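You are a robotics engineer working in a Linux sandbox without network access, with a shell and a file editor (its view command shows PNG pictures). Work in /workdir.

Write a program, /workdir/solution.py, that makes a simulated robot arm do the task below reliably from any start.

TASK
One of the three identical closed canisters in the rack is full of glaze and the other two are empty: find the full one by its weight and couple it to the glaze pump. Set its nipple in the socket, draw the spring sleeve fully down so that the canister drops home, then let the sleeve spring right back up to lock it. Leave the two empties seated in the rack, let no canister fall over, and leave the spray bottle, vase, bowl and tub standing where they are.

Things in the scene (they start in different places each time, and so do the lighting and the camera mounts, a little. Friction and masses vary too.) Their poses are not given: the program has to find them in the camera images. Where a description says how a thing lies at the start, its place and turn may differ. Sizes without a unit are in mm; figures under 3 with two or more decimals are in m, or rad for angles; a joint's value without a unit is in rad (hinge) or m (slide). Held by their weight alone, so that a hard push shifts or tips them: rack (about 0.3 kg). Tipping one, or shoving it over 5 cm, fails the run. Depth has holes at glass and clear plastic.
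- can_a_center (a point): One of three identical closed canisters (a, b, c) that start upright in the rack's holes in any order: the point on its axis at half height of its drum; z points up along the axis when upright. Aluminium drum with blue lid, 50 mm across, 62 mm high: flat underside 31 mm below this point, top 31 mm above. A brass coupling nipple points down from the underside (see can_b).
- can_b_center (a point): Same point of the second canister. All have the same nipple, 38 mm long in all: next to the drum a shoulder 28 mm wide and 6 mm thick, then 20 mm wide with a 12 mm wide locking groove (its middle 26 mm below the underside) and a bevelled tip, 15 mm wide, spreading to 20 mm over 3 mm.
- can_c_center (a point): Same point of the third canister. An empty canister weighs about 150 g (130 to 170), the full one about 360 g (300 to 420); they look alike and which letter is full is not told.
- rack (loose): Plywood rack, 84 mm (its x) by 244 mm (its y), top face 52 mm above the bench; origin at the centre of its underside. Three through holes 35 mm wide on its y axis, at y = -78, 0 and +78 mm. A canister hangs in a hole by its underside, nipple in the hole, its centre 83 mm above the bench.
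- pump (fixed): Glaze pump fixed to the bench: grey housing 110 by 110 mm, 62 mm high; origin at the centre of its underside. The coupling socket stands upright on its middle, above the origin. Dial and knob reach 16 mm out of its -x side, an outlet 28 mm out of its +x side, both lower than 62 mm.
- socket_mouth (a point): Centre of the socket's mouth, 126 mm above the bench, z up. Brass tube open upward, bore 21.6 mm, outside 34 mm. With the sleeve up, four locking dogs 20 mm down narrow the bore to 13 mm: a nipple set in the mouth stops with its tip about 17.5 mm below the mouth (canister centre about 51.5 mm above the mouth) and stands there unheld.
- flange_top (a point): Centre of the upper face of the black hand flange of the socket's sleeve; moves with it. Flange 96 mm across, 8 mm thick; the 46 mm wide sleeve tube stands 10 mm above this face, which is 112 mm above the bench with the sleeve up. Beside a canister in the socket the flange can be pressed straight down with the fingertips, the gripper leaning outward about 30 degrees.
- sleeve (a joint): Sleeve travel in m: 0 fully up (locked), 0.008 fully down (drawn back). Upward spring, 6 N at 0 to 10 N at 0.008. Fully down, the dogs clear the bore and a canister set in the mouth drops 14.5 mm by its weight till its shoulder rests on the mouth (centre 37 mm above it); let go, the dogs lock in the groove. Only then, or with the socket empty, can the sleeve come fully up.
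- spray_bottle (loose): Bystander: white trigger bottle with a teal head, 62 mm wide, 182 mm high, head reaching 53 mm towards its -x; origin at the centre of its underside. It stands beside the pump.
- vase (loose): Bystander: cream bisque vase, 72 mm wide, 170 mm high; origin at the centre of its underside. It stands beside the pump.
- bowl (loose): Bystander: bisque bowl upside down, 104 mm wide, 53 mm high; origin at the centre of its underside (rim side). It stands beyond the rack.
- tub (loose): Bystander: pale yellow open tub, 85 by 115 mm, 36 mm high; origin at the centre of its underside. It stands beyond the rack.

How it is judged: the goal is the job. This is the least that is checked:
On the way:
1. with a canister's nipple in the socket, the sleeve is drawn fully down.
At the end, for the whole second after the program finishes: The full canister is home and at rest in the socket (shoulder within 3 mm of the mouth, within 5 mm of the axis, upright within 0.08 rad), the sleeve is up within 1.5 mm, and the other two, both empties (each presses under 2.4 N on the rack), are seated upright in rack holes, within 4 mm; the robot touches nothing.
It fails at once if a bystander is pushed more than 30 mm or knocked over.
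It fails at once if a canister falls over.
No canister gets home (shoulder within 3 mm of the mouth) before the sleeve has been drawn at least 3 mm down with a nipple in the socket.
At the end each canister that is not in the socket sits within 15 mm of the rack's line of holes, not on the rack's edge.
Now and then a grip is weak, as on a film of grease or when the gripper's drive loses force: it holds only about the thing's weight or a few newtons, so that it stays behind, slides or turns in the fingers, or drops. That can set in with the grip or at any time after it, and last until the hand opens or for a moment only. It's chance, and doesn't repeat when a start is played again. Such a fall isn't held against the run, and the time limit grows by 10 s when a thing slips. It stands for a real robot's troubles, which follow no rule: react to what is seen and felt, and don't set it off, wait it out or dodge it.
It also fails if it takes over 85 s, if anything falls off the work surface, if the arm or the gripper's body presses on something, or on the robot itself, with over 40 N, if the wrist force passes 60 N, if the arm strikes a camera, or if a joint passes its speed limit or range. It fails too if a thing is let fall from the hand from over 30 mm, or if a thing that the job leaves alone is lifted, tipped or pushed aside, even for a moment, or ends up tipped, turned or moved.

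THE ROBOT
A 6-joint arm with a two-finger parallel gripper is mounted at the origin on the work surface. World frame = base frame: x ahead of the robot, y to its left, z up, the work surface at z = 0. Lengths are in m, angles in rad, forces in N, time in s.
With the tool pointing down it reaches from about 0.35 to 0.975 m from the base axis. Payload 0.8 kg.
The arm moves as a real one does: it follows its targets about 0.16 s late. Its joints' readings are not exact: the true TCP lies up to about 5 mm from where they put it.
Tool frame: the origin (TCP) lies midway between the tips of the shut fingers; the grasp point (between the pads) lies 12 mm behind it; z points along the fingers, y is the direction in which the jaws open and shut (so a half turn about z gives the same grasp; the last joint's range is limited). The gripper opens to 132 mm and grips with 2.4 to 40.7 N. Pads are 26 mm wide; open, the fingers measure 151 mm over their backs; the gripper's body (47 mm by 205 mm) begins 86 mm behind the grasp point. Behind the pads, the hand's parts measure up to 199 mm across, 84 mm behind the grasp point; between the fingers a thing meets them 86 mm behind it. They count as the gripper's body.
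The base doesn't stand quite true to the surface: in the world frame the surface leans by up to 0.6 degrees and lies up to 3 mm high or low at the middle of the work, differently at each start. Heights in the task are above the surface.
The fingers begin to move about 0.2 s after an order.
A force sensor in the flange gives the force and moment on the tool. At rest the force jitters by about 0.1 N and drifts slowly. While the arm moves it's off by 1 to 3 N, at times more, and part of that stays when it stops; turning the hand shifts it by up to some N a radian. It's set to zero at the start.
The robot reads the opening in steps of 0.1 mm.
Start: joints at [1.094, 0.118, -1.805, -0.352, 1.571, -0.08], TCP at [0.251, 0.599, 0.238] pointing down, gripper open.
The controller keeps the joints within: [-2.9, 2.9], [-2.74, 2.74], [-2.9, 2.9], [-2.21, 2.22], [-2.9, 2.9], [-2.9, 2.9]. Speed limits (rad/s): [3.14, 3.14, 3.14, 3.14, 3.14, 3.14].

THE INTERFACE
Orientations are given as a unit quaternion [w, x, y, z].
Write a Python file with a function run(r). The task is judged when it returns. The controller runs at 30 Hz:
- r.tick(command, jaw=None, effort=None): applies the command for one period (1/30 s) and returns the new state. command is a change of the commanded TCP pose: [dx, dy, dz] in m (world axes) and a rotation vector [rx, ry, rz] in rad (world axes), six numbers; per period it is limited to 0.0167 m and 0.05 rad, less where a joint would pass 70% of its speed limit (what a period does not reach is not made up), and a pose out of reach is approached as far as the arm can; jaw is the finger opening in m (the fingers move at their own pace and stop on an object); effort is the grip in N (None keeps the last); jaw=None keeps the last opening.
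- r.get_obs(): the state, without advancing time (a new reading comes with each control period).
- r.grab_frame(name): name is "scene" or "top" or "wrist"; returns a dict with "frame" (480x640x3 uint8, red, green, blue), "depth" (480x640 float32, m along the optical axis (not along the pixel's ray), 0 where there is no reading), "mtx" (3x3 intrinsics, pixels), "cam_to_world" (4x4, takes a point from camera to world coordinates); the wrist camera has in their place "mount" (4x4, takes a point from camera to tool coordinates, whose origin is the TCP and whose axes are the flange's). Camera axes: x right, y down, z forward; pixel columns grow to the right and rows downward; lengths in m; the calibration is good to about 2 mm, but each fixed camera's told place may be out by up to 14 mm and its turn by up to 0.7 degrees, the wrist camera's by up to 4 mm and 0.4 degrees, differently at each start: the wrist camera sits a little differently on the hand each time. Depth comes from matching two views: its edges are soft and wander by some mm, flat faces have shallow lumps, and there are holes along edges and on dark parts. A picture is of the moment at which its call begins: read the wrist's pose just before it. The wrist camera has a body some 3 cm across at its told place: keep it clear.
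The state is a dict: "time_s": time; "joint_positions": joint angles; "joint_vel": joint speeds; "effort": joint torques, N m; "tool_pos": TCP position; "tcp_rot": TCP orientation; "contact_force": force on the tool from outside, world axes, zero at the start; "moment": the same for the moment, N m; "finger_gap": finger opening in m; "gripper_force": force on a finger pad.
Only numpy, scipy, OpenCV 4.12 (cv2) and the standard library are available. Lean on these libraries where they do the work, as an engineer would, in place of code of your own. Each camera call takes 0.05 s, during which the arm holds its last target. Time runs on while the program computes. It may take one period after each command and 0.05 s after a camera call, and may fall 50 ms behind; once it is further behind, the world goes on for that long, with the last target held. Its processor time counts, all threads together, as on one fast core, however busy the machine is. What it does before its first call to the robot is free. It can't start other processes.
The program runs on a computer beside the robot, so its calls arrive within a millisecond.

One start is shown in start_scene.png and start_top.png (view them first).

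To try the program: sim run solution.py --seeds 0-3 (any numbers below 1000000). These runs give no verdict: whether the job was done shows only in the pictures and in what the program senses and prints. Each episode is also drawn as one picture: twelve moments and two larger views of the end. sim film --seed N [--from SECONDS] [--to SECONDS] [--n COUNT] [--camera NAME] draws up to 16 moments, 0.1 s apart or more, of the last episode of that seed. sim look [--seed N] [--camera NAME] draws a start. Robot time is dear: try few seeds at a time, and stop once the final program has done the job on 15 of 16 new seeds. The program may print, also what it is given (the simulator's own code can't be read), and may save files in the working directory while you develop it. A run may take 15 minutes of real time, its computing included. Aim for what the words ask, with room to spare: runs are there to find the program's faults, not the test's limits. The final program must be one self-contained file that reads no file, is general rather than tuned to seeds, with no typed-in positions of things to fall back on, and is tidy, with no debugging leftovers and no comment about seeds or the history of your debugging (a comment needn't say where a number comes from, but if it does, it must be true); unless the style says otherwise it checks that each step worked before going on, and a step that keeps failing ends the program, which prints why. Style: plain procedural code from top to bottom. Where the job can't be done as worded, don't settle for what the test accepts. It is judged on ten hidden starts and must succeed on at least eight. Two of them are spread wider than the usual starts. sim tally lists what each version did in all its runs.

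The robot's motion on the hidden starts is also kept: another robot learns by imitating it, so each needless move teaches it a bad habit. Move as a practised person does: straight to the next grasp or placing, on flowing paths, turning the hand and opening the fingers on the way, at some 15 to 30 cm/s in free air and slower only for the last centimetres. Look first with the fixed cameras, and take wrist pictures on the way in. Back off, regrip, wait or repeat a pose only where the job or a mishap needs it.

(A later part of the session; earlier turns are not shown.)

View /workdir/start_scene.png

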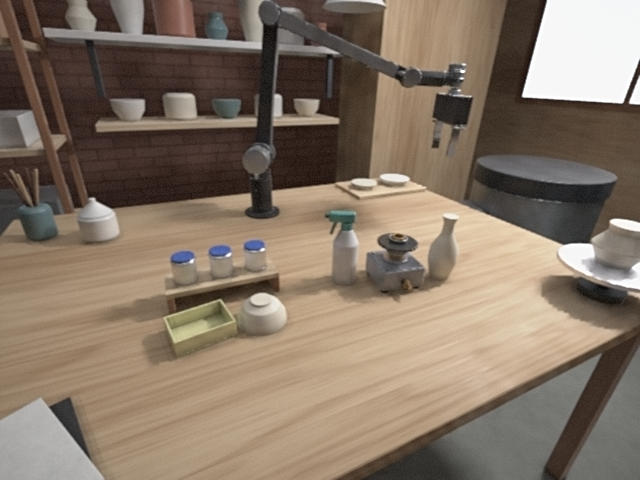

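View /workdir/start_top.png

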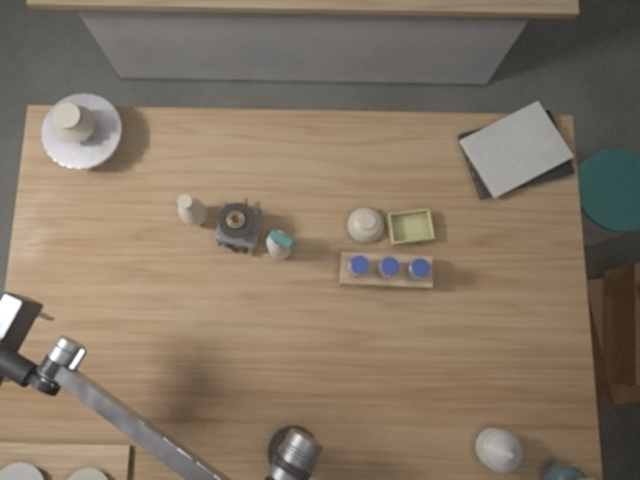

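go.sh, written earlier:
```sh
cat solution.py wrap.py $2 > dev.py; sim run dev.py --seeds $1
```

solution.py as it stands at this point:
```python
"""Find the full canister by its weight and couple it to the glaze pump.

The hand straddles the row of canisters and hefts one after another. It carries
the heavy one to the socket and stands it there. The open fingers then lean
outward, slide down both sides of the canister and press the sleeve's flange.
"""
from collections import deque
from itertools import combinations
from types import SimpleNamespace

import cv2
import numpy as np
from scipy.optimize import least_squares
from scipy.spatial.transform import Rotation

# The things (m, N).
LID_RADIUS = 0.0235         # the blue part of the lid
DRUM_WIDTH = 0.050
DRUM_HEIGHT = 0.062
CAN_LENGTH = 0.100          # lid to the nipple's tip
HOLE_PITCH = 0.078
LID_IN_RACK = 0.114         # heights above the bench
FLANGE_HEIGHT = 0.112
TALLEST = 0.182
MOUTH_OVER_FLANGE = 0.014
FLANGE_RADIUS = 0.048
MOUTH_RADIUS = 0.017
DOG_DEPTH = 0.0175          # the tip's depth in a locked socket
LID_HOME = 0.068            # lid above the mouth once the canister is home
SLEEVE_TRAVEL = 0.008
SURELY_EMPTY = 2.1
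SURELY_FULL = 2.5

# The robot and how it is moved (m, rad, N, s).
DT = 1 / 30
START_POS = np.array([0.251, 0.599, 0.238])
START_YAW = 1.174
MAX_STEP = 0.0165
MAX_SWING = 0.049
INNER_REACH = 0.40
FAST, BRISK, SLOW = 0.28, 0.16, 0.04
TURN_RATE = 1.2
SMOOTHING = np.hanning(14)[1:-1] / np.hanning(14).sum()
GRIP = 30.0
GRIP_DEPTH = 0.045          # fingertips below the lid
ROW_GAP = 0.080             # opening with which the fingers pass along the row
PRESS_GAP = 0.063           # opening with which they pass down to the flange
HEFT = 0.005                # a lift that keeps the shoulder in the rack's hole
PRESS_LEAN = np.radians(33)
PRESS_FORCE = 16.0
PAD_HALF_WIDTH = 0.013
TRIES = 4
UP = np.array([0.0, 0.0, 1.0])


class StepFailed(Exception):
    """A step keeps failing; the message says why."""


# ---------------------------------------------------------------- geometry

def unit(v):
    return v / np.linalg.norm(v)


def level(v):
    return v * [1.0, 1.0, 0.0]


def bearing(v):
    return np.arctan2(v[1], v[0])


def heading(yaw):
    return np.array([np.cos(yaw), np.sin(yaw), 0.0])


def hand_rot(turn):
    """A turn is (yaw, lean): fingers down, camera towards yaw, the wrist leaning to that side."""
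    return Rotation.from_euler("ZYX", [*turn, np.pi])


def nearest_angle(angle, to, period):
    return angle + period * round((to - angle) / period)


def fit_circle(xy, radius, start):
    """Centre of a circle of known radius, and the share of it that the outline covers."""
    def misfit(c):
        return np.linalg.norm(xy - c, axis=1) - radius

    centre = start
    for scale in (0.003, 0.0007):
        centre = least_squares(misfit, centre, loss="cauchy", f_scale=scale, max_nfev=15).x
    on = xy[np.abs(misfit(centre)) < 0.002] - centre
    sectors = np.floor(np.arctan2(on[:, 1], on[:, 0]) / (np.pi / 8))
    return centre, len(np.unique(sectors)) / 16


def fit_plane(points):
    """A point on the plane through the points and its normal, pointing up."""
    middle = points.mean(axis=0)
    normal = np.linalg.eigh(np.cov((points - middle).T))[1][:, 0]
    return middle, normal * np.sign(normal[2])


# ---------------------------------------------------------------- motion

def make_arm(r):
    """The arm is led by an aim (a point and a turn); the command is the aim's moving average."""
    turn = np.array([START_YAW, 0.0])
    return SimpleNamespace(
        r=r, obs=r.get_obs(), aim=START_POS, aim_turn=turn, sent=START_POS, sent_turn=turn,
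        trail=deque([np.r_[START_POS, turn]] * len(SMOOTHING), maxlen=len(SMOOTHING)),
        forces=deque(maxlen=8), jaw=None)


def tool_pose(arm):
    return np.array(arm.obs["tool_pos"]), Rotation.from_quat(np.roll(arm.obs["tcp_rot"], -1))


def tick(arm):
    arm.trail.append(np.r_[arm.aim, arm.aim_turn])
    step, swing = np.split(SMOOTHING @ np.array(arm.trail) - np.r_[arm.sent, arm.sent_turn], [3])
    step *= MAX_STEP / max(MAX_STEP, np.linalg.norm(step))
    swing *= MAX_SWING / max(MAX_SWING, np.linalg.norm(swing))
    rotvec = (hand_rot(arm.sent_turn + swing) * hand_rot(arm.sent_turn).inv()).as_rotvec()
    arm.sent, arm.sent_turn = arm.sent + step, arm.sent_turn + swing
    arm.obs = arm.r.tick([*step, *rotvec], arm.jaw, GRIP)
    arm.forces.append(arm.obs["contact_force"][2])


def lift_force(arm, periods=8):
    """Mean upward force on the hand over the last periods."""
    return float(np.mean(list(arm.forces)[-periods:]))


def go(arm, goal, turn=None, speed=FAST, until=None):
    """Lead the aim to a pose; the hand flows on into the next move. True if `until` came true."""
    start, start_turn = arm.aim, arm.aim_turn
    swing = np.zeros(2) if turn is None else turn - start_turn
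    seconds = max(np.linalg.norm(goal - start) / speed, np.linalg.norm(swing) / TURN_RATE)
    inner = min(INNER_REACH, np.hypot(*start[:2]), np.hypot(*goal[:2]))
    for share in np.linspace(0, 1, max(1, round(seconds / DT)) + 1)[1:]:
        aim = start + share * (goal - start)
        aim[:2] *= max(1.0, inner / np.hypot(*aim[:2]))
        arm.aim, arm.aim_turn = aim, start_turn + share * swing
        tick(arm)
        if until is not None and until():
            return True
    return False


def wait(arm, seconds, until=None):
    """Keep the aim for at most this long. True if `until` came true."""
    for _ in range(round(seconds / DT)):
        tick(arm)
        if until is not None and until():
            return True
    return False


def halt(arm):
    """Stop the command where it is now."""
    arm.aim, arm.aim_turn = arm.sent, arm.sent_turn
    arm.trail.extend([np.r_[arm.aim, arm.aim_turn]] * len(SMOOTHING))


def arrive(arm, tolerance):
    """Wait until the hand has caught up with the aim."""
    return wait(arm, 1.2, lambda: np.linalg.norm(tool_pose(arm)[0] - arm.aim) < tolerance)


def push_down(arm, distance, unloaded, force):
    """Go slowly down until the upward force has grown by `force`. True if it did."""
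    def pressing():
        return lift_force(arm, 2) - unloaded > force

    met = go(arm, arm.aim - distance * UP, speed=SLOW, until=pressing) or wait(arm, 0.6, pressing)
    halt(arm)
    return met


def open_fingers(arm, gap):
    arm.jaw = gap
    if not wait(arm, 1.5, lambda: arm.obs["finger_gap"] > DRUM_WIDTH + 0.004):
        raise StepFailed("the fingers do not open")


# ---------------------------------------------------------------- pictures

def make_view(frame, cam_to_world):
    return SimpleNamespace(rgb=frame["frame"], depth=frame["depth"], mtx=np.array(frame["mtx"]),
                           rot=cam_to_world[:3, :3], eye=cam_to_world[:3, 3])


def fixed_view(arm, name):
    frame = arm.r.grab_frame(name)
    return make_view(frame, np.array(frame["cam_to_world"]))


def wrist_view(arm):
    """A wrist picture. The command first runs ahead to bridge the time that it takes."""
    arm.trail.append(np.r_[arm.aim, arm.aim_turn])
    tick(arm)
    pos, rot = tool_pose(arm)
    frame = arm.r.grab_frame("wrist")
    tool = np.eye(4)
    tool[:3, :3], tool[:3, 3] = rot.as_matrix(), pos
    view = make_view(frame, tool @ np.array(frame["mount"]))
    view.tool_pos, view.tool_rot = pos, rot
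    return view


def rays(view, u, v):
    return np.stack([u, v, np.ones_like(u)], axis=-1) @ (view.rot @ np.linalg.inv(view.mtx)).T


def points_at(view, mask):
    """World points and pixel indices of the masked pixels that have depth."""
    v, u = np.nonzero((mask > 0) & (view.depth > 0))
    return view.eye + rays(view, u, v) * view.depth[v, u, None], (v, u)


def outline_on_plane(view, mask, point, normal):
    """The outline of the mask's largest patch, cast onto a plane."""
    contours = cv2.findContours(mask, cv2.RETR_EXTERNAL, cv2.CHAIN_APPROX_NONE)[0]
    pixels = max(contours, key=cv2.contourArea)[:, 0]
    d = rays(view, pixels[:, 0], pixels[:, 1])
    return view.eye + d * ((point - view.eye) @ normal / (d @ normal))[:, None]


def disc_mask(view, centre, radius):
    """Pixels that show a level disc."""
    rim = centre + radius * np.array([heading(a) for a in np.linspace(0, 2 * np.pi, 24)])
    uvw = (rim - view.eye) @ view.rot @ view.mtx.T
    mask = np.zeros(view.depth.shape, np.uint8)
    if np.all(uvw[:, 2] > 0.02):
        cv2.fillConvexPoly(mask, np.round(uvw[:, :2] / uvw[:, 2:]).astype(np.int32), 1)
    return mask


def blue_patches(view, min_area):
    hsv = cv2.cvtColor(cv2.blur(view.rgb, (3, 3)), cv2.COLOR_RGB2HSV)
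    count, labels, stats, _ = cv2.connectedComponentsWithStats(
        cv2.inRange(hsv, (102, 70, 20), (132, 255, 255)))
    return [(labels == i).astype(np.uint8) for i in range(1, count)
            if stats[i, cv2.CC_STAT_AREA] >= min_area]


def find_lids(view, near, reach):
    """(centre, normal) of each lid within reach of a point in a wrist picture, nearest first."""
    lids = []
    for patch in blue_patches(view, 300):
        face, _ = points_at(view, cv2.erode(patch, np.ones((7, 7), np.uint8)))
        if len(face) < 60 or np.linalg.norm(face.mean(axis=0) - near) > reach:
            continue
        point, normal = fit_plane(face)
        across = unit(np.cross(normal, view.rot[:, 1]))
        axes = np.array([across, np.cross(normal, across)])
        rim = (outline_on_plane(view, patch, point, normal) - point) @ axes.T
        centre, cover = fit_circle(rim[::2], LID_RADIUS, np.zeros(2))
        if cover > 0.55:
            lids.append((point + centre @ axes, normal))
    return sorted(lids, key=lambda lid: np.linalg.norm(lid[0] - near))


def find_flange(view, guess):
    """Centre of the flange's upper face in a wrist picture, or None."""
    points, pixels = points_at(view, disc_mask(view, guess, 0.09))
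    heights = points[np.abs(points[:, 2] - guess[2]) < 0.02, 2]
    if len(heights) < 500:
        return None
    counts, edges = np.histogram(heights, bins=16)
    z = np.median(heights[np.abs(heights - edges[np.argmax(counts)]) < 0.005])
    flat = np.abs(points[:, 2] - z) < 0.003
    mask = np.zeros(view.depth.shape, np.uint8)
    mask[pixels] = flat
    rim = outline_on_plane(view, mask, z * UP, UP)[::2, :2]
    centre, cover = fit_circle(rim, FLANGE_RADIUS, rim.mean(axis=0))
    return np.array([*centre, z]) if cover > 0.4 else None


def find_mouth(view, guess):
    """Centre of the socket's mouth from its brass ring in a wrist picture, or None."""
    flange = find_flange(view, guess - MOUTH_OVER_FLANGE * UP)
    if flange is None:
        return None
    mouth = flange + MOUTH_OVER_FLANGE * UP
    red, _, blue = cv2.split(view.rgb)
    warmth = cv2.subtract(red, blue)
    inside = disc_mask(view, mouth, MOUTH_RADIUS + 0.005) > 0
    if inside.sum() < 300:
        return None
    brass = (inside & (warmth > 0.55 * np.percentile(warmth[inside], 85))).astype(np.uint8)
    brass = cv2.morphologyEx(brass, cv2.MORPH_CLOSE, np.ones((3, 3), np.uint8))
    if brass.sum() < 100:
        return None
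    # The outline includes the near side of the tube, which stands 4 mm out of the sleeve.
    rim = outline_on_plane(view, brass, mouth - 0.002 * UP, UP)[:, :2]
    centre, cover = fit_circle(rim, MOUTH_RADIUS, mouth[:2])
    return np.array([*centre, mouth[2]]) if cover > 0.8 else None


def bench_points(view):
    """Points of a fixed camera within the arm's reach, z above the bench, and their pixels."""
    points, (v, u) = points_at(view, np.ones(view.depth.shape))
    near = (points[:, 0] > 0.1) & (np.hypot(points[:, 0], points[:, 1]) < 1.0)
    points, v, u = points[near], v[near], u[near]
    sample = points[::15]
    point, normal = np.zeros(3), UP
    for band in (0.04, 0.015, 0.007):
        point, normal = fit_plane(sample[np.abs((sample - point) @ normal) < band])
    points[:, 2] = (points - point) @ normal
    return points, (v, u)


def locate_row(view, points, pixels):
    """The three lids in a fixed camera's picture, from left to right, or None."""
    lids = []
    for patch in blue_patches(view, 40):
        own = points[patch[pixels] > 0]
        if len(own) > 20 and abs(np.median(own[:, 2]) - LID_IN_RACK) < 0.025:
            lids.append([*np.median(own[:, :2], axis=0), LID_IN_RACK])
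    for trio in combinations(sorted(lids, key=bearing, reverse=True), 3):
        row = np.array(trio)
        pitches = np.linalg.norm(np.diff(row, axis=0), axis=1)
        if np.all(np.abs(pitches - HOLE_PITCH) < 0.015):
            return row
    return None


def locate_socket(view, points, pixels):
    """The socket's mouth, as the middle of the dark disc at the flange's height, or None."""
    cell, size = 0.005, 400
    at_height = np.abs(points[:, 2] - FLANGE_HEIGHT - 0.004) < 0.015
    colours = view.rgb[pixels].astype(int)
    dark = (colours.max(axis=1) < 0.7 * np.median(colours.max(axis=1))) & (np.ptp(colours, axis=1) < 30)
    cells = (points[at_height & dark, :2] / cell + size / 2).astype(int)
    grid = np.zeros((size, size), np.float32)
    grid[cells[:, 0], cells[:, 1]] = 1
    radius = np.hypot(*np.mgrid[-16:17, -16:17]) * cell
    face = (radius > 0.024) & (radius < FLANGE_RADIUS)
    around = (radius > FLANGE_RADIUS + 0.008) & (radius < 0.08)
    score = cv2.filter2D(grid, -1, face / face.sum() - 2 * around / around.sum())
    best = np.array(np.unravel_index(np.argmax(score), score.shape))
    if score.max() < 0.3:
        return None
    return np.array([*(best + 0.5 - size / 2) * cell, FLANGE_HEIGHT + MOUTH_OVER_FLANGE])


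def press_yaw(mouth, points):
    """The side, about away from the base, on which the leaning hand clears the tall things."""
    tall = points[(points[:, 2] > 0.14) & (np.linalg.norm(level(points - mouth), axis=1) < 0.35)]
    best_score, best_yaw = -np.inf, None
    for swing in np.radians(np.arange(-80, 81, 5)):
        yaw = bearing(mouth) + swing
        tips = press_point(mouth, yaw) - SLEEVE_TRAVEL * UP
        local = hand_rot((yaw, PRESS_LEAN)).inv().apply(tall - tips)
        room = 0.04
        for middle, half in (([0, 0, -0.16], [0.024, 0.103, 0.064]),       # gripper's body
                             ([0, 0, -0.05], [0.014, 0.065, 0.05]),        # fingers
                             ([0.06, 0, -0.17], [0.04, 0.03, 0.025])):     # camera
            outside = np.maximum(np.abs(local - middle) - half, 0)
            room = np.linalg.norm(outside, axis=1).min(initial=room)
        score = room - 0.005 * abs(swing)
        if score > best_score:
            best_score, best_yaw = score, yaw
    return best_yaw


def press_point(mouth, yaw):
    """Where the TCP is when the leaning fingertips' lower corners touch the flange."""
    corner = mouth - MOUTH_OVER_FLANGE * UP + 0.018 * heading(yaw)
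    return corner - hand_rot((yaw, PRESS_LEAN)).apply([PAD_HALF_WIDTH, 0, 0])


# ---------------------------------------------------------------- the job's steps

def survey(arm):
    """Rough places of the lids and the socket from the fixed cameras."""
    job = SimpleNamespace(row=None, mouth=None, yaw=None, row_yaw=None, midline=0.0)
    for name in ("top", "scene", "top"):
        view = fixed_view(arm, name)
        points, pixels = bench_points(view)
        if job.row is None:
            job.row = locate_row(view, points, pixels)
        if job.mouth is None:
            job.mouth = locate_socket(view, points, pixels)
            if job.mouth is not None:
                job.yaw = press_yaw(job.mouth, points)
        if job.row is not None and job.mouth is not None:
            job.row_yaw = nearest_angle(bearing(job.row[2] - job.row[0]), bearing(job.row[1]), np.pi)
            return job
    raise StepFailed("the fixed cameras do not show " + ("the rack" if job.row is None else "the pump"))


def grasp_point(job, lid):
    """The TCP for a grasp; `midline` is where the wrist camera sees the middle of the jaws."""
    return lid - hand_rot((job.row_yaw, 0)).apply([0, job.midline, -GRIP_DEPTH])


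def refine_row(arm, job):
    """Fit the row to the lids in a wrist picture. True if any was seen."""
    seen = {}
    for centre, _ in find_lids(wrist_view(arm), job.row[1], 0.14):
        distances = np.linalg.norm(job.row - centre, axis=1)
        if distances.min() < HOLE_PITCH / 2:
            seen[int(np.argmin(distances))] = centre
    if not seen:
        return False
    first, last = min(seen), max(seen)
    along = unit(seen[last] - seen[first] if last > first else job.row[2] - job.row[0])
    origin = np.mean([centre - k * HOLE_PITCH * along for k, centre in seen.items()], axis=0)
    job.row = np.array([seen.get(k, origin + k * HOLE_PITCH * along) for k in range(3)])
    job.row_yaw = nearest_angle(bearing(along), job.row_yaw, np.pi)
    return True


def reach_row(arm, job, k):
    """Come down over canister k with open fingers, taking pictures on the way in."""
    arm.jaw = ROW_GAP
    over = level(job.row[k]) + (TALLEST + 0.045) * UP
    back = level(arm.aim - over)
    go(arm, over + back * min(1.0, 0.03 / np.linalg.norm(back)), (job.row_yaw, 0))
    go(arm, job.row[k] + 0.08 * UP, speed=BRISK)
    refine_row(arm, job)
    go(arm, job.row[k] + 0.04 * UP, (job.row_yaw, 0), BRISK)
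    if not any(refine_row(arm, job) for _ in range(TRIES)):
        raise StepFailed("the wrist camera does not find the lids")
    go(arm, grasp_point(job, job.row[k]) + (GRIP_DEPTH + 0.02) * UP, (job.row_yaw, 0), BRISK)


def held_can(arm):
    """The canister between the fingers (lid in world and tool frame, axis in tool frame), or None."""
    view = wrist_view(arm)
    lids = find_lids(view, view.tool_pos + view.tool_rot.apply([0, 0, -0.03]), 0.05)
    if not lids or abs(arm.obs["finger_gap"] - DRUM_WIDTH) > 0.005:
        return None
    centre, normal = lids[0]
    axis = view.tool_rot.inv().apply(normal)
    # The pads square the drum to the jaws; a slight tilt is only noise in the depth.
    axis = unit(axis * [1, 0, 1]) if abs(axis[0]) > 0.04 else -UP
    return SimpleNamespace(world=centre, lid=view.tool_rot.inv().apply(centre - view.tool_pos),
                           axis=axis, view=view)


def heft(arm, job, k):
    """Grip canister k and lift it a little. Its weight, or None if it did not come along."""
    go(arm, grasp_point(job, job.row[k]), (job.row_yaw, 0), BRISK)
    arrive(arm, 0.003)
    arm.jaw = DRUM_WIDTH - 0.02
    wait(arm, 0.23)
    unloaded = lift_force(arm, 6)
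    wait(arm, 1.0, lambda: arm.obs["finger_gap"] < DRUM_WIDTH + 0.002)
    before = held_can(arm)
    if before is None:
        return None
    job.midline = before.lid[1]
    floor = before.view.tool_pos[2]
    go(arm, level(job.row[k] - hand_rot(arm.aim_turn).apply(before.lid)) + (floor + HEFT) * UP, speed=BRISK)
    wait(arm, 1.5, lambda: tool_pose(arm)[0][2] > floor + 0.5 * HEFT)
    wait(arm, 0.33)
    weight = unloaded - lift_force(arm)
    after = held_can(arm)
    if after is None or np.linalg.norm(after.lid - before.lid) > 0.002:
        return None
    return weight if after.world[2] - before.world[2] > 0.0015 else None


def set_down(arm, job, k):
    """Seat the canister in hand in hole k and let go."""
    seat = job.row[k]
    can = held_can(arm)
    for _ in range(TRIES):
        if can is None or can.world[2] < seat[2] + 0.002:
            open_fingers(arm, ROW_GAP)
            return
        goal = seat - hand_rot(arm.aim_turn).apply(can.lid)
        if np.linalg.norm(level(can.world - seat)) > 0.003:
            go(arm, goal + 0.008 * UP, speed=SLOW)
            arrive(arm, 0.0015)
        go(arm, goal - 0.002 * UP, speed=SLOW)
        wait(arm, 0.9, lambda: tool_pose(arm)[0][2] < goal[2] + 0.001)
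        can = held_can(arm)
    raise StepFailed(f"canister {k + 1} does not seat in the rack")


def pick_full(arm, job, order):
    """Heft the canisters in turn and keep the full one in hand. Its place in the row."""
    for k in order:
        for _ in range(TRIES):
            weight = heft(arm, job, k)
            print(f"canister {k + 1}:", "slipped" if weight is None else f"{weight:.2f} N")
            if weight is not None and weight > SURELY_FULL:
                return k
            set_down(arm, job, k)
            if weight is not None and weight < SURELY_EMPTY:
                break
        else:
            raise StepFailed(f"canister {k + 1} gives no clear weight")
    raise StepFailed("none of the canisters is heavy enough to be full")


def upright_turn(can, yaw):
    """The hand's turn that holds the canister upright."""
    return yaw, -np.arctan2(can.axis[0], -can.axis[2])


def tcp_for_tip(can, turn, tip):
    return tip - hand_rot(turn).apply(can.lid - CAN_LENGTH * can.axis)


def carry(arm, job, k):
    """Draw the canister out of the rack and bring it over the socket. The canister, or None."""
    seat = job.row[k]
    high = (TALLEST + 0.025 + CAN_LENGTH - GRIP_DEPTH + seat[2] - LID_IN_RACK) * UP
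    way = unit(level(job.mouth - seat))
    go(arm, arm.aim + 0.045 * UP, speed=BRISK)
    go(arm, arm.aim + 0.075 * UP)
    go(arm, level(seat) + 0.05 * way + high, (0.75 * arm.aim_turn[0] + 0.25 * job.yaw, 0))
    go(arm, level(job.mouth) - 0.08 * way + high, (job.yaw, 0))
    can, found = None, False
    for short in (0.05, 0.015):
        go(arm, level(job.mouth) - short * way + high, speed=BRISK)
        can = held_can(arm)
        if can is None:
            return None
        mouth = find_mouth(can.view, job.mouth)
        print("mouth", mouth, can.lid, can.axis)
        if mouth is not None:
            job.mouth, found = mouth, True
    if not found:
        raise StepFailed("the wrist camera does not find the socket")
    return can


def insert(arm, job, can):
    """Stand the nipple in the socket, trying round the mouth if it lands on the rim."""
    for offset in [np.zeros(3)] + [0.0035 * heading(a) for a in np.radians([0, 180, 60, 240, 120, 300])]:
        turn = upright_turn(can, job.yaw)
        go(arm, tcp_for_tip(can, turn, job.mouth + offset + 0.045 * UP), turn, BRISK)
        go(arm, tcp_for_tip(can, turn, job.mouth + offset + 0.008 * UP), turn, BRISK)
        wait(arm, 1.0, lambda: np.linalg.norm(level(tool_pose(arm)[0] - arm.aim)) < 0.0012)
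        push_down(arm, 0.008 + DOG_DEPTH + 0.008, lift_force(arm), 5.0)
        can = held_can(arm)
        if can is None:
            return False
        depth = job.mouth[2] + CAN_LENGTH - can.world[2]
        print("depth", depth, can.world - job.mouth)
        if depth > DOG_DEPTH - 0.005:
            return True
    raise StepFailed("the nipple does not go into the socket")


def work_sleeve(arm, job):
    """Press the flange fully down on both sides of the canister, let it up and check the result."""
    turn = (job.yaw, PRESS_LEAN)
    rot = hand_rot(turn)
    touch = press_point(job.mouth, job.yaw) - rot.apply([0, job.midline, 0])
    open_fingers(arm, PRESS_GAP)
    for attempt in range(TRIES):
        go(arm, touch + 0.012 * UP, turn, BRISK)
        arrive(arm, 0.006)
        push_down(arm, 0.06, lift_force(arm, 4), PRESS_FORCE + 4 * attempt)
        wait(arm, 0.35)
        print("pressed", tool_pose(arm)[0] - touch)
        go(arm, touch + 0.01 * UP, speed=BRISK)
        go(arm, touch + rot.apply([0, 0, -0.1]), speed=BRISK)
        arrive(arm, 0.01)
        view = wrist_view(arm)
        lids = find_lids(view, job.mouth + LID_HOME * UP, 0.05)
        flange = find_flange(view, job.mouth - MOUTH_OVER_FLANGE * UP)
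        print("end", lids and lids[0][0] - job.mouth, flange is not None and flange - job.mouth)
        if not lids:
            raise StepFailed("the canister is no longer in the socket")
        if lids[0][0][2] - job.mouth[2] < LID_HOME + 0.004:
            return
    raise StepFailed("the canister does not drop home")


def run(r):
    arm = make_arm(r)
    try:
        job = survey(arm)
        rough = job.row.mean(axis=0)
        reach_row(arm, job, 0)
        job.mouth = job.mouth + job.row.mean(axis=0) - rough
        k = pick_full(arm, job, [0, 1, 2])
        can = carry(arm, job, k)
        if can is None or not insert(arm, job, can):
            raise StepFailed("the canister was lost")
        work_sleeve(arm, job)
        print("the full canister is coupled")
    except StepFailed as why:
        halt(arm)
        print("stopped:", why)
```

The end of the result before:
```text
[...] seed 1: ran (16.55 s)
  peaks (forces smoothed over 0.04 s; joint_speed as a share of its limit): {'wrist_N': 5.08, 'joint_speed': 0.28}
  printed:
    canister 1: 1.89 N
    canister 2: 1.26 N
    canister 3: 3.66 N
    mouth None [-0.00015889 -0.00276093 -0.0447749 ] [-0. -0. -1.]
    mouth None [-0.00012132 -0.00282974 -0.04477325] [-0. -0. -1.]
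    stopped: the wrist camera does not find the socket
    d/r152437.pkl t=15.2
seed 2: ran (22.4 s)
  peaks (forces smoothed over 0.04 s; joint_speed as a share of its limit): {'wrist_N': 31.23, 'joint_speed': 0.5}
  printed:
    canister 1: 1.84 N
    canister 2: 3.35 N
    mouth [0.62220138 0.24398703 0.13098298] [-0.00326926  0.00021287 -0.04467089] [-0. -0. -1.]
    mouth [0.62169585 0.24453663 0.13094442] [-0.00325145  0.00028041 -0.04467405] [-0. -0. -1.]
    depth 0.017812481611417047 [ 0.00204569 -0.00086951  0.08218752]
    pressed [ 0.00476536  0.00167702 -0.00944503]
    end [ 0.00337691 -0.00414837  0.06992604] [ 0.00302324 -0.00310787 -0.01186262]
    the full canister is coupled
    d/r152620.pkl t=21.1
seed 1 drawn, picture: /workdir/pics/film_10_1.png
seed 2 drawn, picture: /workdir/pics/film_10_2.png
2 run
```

```bash
cd /workdir; python3 pl.py d/r152620.pkl; cat > pv.py <<'E'
import pickle,sys,cv2,numpy as np
g=[]
for a in sys.argv[1:]:
    fn,ix=a.split(':');p=pickle.load(open('d/r%s.pkl'%fn,'rb'))[1]
    for i in ix.split(','):
        f=p[int(i)];im=f['frame'][...,::-1].copy();cv2.putText(im,'%s %.2f'%(f['tag'],f['obs']['time_s']),(5,20),0,.7,(0,255,255),2);g.append(im)
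while len(g)%3: g.append(g[0]*0)
cv2.imwrite('c.png',np.vstack([np.hstack(g[i:i+3]) for i in range(0,len(g),3)]))
E
python3 pv.py 152437:-2,-1 152620:-4,-3,-2,-1
```

View /workdir/a.png

View /workdir/c.png

View /workdir/pics/film_10_2.png

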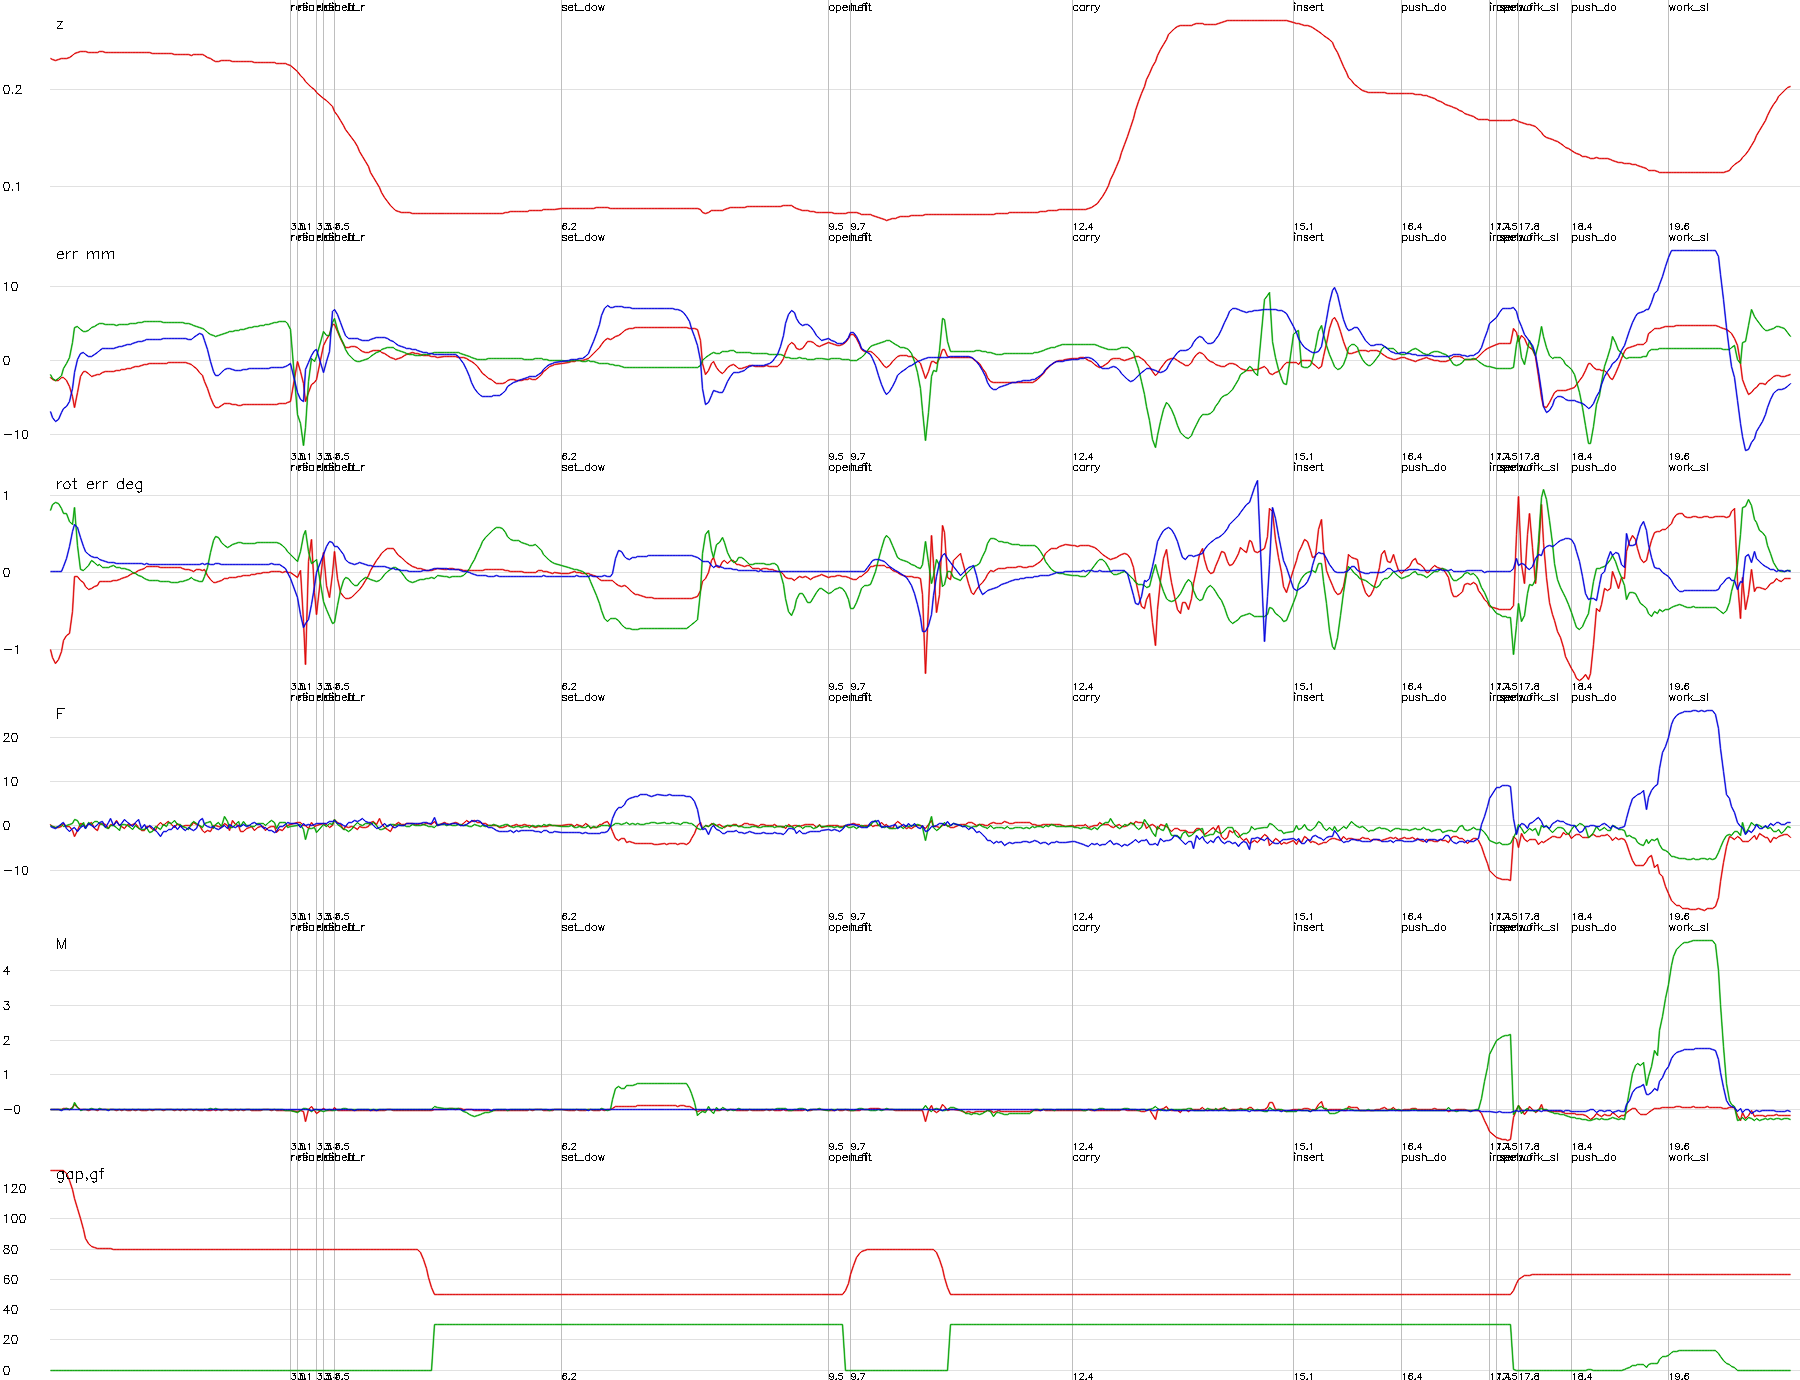

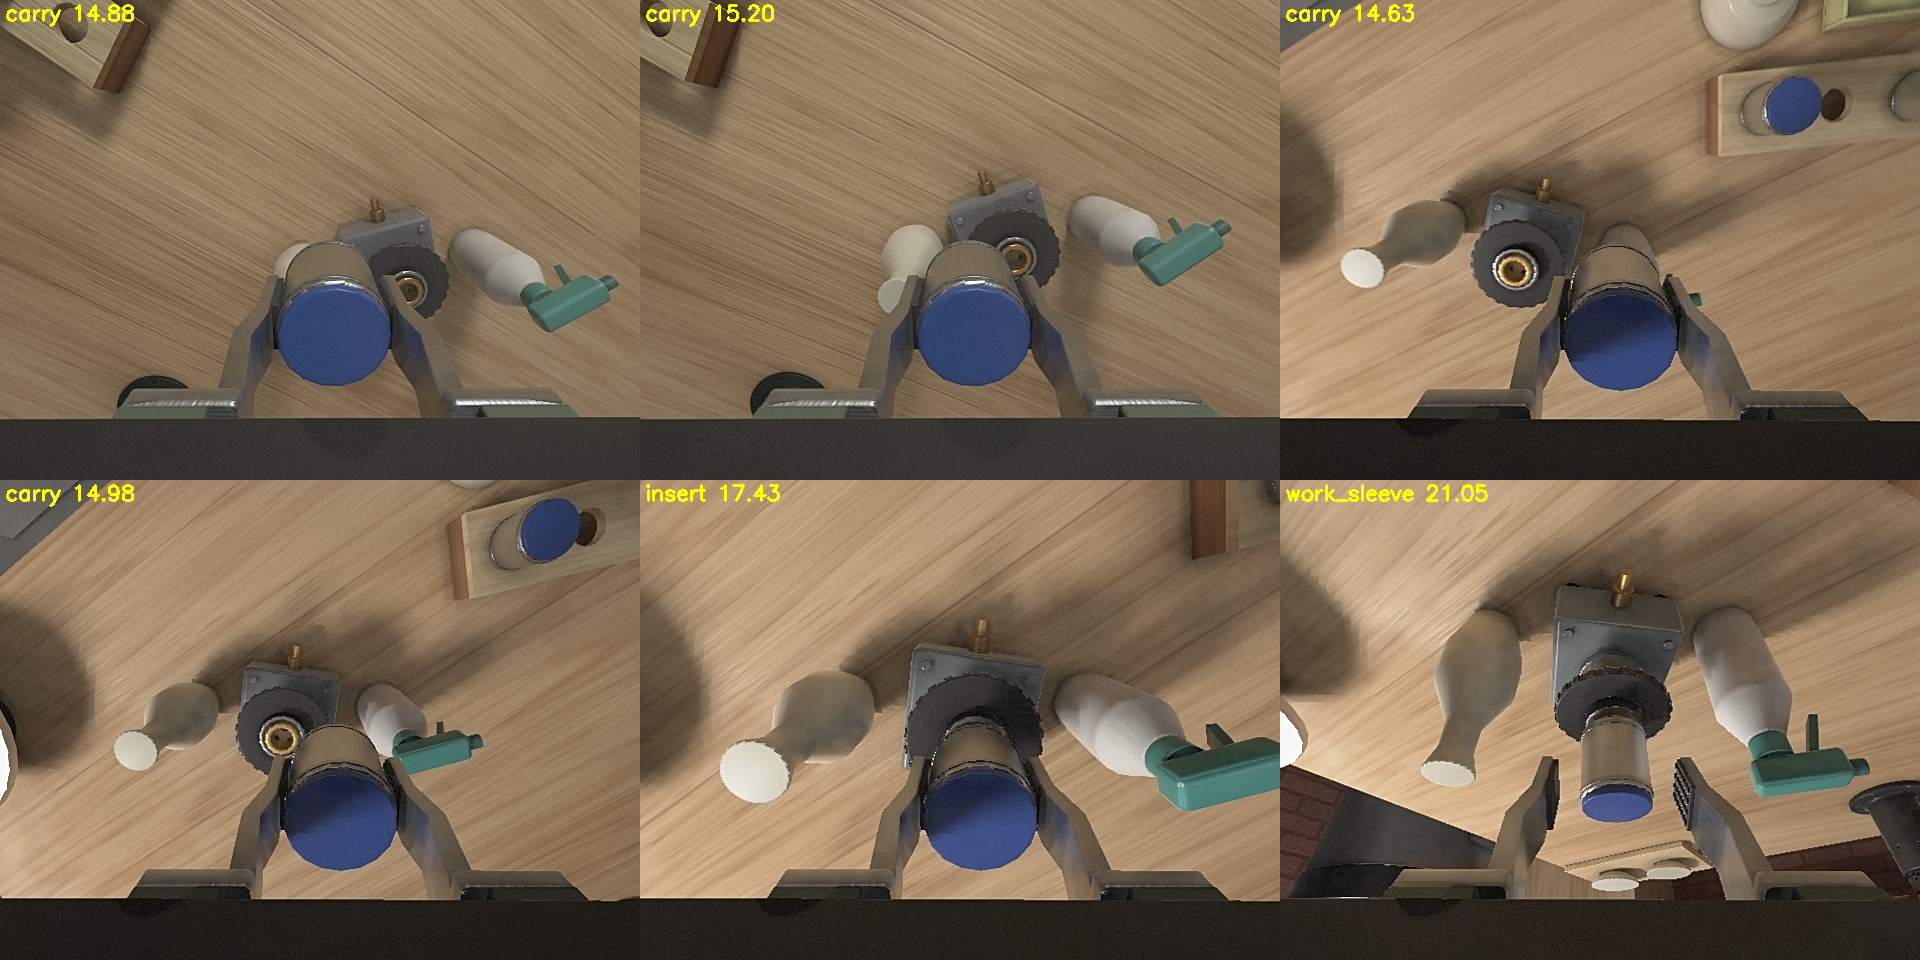

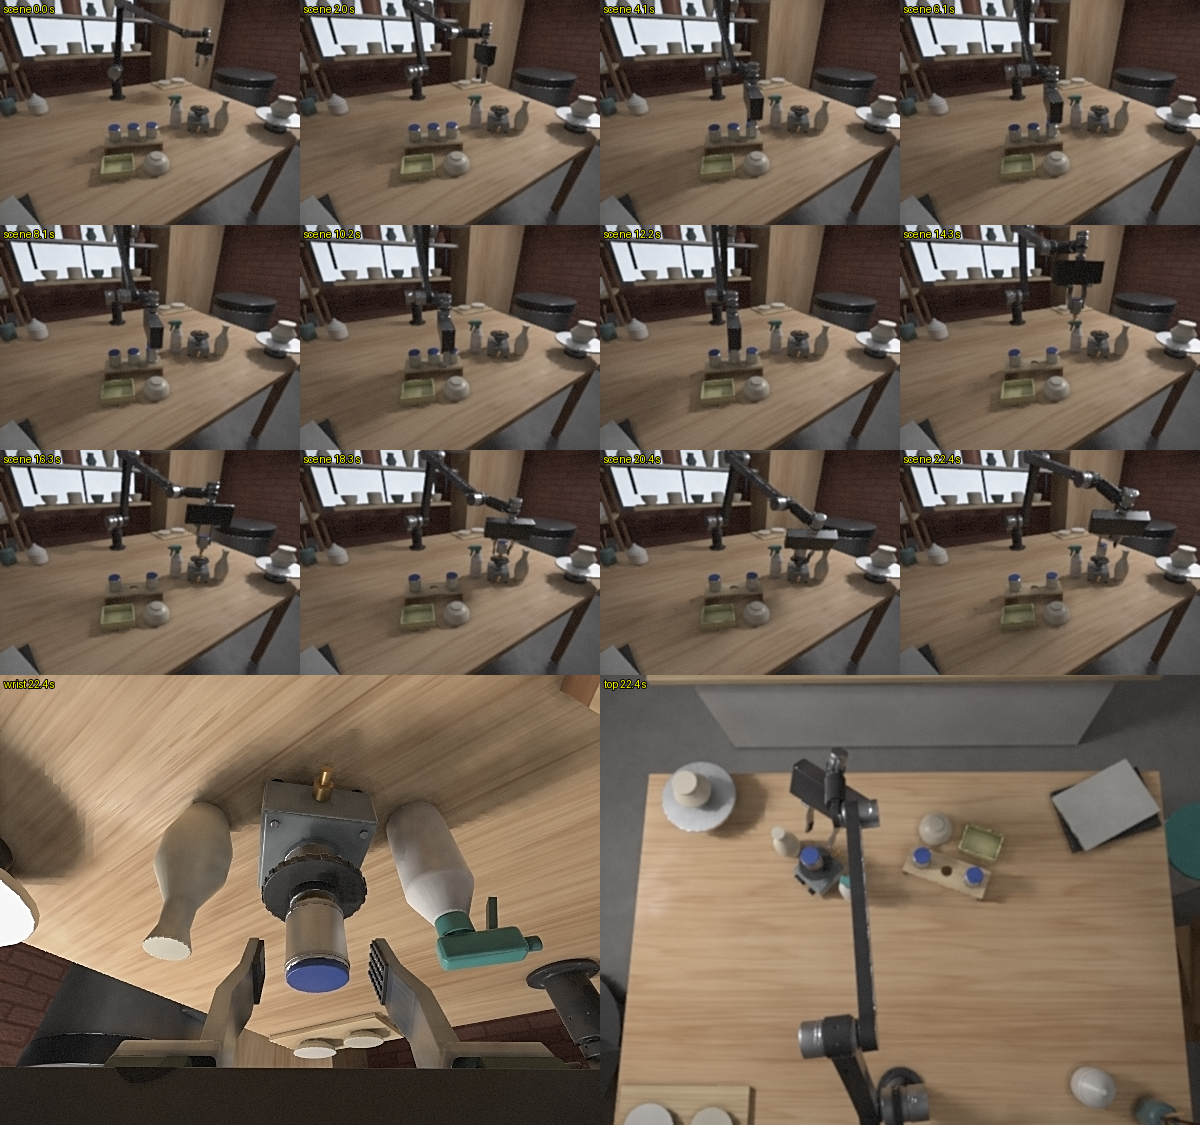

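```bash
cd /workdir; head -9 ed.py | head -8 > edl.py; cat > edl.py <<'E'
s=open('solution.py').read()
def rep(a,b):
    global s
    assert s.count(a)>=1,a
    s=s.replace(a,b)
def between(a,b,new):
    global s
    i=s.index(a);j=s.index(b,i);s=s[:i]+new+s[j:]
def save(): open('solution.py','w').write(s)
E
cat > ed.py <<'E'
from edl import *
between('def hand_rot','def nearest_angle','''def hand_turn(yaw, lean=0.0):
    """Yaw, lean and roll: fingers down, camera towards yaw, the wrist leaning to that side."""
    return np.array([yaw, lean, np.pi])


def hand_rot(turn):
    return Rotation.from_euler("ZYX", turn)


''')
rep('np.array([START_YAW, 0.0])','hand_turn(START_YAW)')
rep('np.zeros(2) if turn','np.zeros(3) if turn')
rep('hand_rot((yaw, PRESS_LEAN))','hand_rot(hand_turn(yaw, PRESS_LEAN))')
rep('(job.row_yaw, 0)','hand_turn(job.row_yaw)')
rep('return yaw, -np.arctan2(can.axis[0], -can.axis[2])','return hand_turn(yaw, -np.arctan2(can.axis[0], -can.axis[2]))')
rep('turn = (job.yaw, PRESS_LEAN)','turn = hand_turn(job.yaw, PRESS_LEAN)')
rep('INNER_REACH = 0.40\n','INNER_REACH = 0.40\nSHOULDER = np.array([0.0, 0.0, 0.207])\n')
rep('def open_fingers','''def nod(arm, rise):
    """Raise or lower the hand a few mm about the shoulder joint alone.

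    The joints stick when they reverse, which throws a short straight move sideways.
    """
    axis = heading(arm.obs["joint_positions"][0] - np.pi / 2)
    angle = rise / np.hypot(*arm.aim[:2])
    yaw = arm.aim_turn[0]
    swing = angle * np.array([0, axis @ heading(yaw + np.pi / 2), axis @ heading(yaw)])
    go(arm, arm.aim + angle * np.cross(axis, arm.aim - SHOULDER), arm.aim_turn + swing, BRISK)


def open_fingers''')
between('    go(arm, level(job.row[k] - hand_rot','    wait(arm, 1.5, lambda: tool_pose','''    go(arm, level(job.row[k] - hand_rot(arm.aim_turn).apply(before.lid)) + floor * UP)
    nod(arm, HEFT)
''')
between('def set_down','def pick_full','''def set_down(arm, job, k):
    """Seat the canister in hand in hole k and let go."""
    seat = job.row[k]
    for attempt in range(TRIES):
        can = held_can(arm)
        if can is None or can.world[2] < seat[2] + 0.002:
            open_fingers(arm, ROW_GAP)
            return
        floor = can.view.tool_pos[2] + seat[2] - can.world[2]
        if attempt > 0:
            print("reseat", can.world - seat)
            go(arm, seat - hand_rot(arm.aim_turn).apply(can.lid) + 0.009 * UP, speed=SLOW)
            arrive(arm, 0.001)
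        nod(arm, floor - 0.002 - arm.aim[2])
        wait(arm, 1.2, lambda: tool_pose(arm)[0][2] < floor + 0.001)
    raise StepFailed(f"canister {k + 1} does not seat in the rack")


''')
between('def carry','def insert','''def carry(arm, job, k):
    """Draw the canister out of the rack and bring it over the socket. The canister, or None."""
    seat = job.row[k]
    high = (TALLEST + 0.025 + CAN_LENGTH - GRIP_DEPTH + seat[2] - LID_IN_RACK) * UP
    way = unit(level(job.mouth - seat))
    # The path curves in so that the socket is on the camera's side, in sight past the canister.
    slant = nearest_angle(bearing(way) - job.yaw, 0, 2 * np.pi)
    way_in = heading(job.yaw + np.clip(slant, -1.0, 1.0))
    go(arm, arm.aim + 0.045 * UP, speed=BRISK)
    go(arm, arm.aim + 0.075 * UP)
    go(arm, level(seat) + 0.05 * way + high, hand_turn(0.75 * arm.aim_turn[0] + 0.25 * job.yaw))
    go(arm, level(job.mouth) - 0.06 * way_in + high, hand_turn(job.yaw))
    can, found = None, False
    for short in (0.035, 0.01):
        go(arm, level(job.mouth) - short * way_in + high, speed=BRISK)
        can = held_can(arm)
        if can is None:
            return None
        mouth = find_mouth(can.view, job.mouth)
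        print("mouth", mouth, can.lid, can.axis)
        if mouth is not None:
            job.mouth, found = mouth, True
    if not found:
        raise StepFailed("the wrist camera does not find the socket")
    return can


''')
rep('''DOG_DEPTH + 0.008, lift_force(arm), 5.0)
''','''DOG_DEPTH + 0.005, lift_force(arm), 4.0)
        go(arm, level(arm.aim) + tool_pose(arm)[0][2] * UP)
''')
rep('PRESS_GAP = 0.063','PRESS_GAP = 0.068');rep('radians(33)','radians(35)');rep('PRESS_FORCE = 16.0','PRESS_FORCE = 12.5')
rep('0.012 * UP, turn, BRISK','0.012 * UP, turn, SLOW if attempt == 0 else BRISK')
rep('def run(r):\n','def run(r):\n    np.set_printoptions(precision=4, suppress=True)\n')
save()
E
python3 ed.py; sh go.sh 0,1,3,4,5,6
```

```text
seed 0: ran (22.37 s, 0.06 s of it while the program computed)
  peaks (forces smoothed over 0.04 s; joint_speed as a share of its limit): {'wrist_N': 33.2, 'joint_speed': 0.26}
  printed:
    canister 1: 4.14 N
    mouth [0.5273 0.2921 0.136 ] [ 0.0009  0.0015 -0.0442] [-0. -0. -1.]
    mouth [0.5272 0.2921 0.1356] [ 0.0008  0.0015 -0.0442] [-0. -0. -1.]
    depth 0.00044653815281769926 [0.0034 0.0017 0.0996]
    depth 0.00036874722251692416 [0.0056 0.0012 0.0996]
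    depth 0.00037392957826884454 [-0.0018  0.0019  0.0996]
    depth 0.00033846855795152675 [0.0044 0.0045 0.0997]
    depth 0.018136919197647844 [ 0.0003 -0.0032  0.0819]
    pressed [ 0.0062  0.0008 -0.0112]
    end [ 0.0062 -0.01    0.0697] [ 0.0038 -0.005  -0.0125]
    the full canister is coupled
    d/r154095.pkl t=21.0
seed 1: ran (21.88 s)
  peaks (forces smoothed over 0.04 s; joint_speed as a share of its limit): {'wrist_N': 28.58, 'joint_speed': 0.28}
  printed:
    canister 1: 1.89 N
    canister 2: 0.92 N
    canister 3: 4.21 N
    mouth [ 0.4006 -0.1549  0.1312] [-0.     -0.0028 -0.0448] [-0. -0. -1.]
    mouth [ 0.4006 -0.1549  0.1313] [ 0.     -0.0028 -0.0448] [-0. -0. -1.]
    depth 0.017903361624627467 [0.0023 0.0001 0.0821]
    pressed [ 0.0053  0.0005 -0.0116]
    end [0.0072 0.0043 0.0685] [ 0.0034  0.0018 -0.0134]
    the full canister is coupled
    d/r154123.pkl t=20.6
seed 3: ran (15.42 s)
  peaks (forces smoothed over 0.04 s; joint_speed as a share of its limit): {'wrist_N': 26.09, 'joint_speed': 0.27}
  printed:
    canister 1: 3.67 N
    mouth [ 0.4321 -0.2246  0.1263] [ 0.0003 -0.0006 -0.0442] [-0. -0. -1.]
    mouth [ 0.4321 -0.2246  0.1266] [ 0.0002 -0.0006 -0.0442] [-0. -0. -1.]
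    depth 0.01715133527781379 [ 0.0025 -0.0005  0.0828]
    pressed [ 0.0042 -0.0015 -0.0113]
    end [ 0.0056 -0.0022  0.0681] [ 0.0042 -0.0015 -0.0138]
    the full canister is coupled
    d/r153897.pkl t=14.1
seed 4: ran (23.63 s, 0.05 s of it while the program computed)
  peaks (forces smoothed over 0.04 s; joint_speed as a share of its limit): {'wrist_N': 27.95, 'joint_speed': 0.34}
  printed:
    canister 1: 2.21 N
    canister 1: 1.12 N
    canister 2: 3.64 N
    mouth [0.5133 0.2112 0.1316] [ 0.0034  0.0003 -0.0443] [-0. -0. -1.]
    mouth [0.5132 0.2115 0.1312] [ 0.0034  0.0002 -0.0443] [-0. -0. -1.]
    depth 0.01897254419524877 [ 0.0022 -0.0024  0.081 ]
    pressed [ 0.0064  0.0018 -0.0089]
    end [ 0.0029 -0.0038  0.0673] [ 0.0014 -0.0046 -0.0142]
    the full canister is coupled
    d/r154152.pkl t=22.3
seed 5: ran (23.15 s)
  peaks (forces smoothed over 0.04 s; joint_speed as a share of its limit): {'wrist_N': 24.64, 'joint_speed': 0.3}
  printed:
    canister 1: 1.63 N
    canister 2: 1.52 N
    canister 3: 3.04 N
    mouth [ 0.5919 -0.2323  0.1254] [-0.0013  0.0007 -0.0449] [-0. -0. -1.]
    mouth [ 0.5917 -0.2326  0.1257] [-0.0014  0.0008 -0.0449] [-0. -0. -1.]
    depth 0.017931973538225565 [ 0.0018 -0.001   0.0821]
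    pressed [ 0.0032 -0.0008 -0.0089]
    end [ 0.0038 -0.002   0.0663] [ 0.0018 -0.0004 -0.0154]
    the full canister is coupled
    d/r154568.pkl t=21.9
seed 6: ran (20.25 s)
  peaks (forces smoothed over 0.04 s; joint_speed as a share of its limit): {'wrist_N': 28.84, 'joint_speed': 0.3}
  printed:
    canister 1: 1.75 N
    canister 2: 3.31 N
    mouth [0.4723 0.3059 0.1372] [ 0.0021  0.0013 -0.0452] [-0. -0. -1.]
    mouth [0.4723 0.3058 0.1368] [ 0.0019  0.0014 -0.0452] [-0. -0. -1.]
    depth 0.01822274250597683 [ 0.0035 -0.0013  0.0818]
    pressed [ 0.0012  0.0033 -0.014 ]
    end [ 0.0092 -0.0022  0.0674] [ 0.0063 -0.0018 -0.0148]
    the full canister is coupled
    d/r154733.pkl t=18.9
seed 0 drawn, picture: /workdir/pics/film_16_0.png
seed 1 drawn, picture: /workdir/pics/film_16_1.png
seed 3 drawn, picture: /workdir/pics/film_16_3.png
seed 4 drawn, picture: /workdir/pics/film_16_4.png
seed 5 drawn, picture: /workdir/pics/film_16_5.png
seed 6 drawn, picture: /workdir/pics/film_16_6.png
6 run
```

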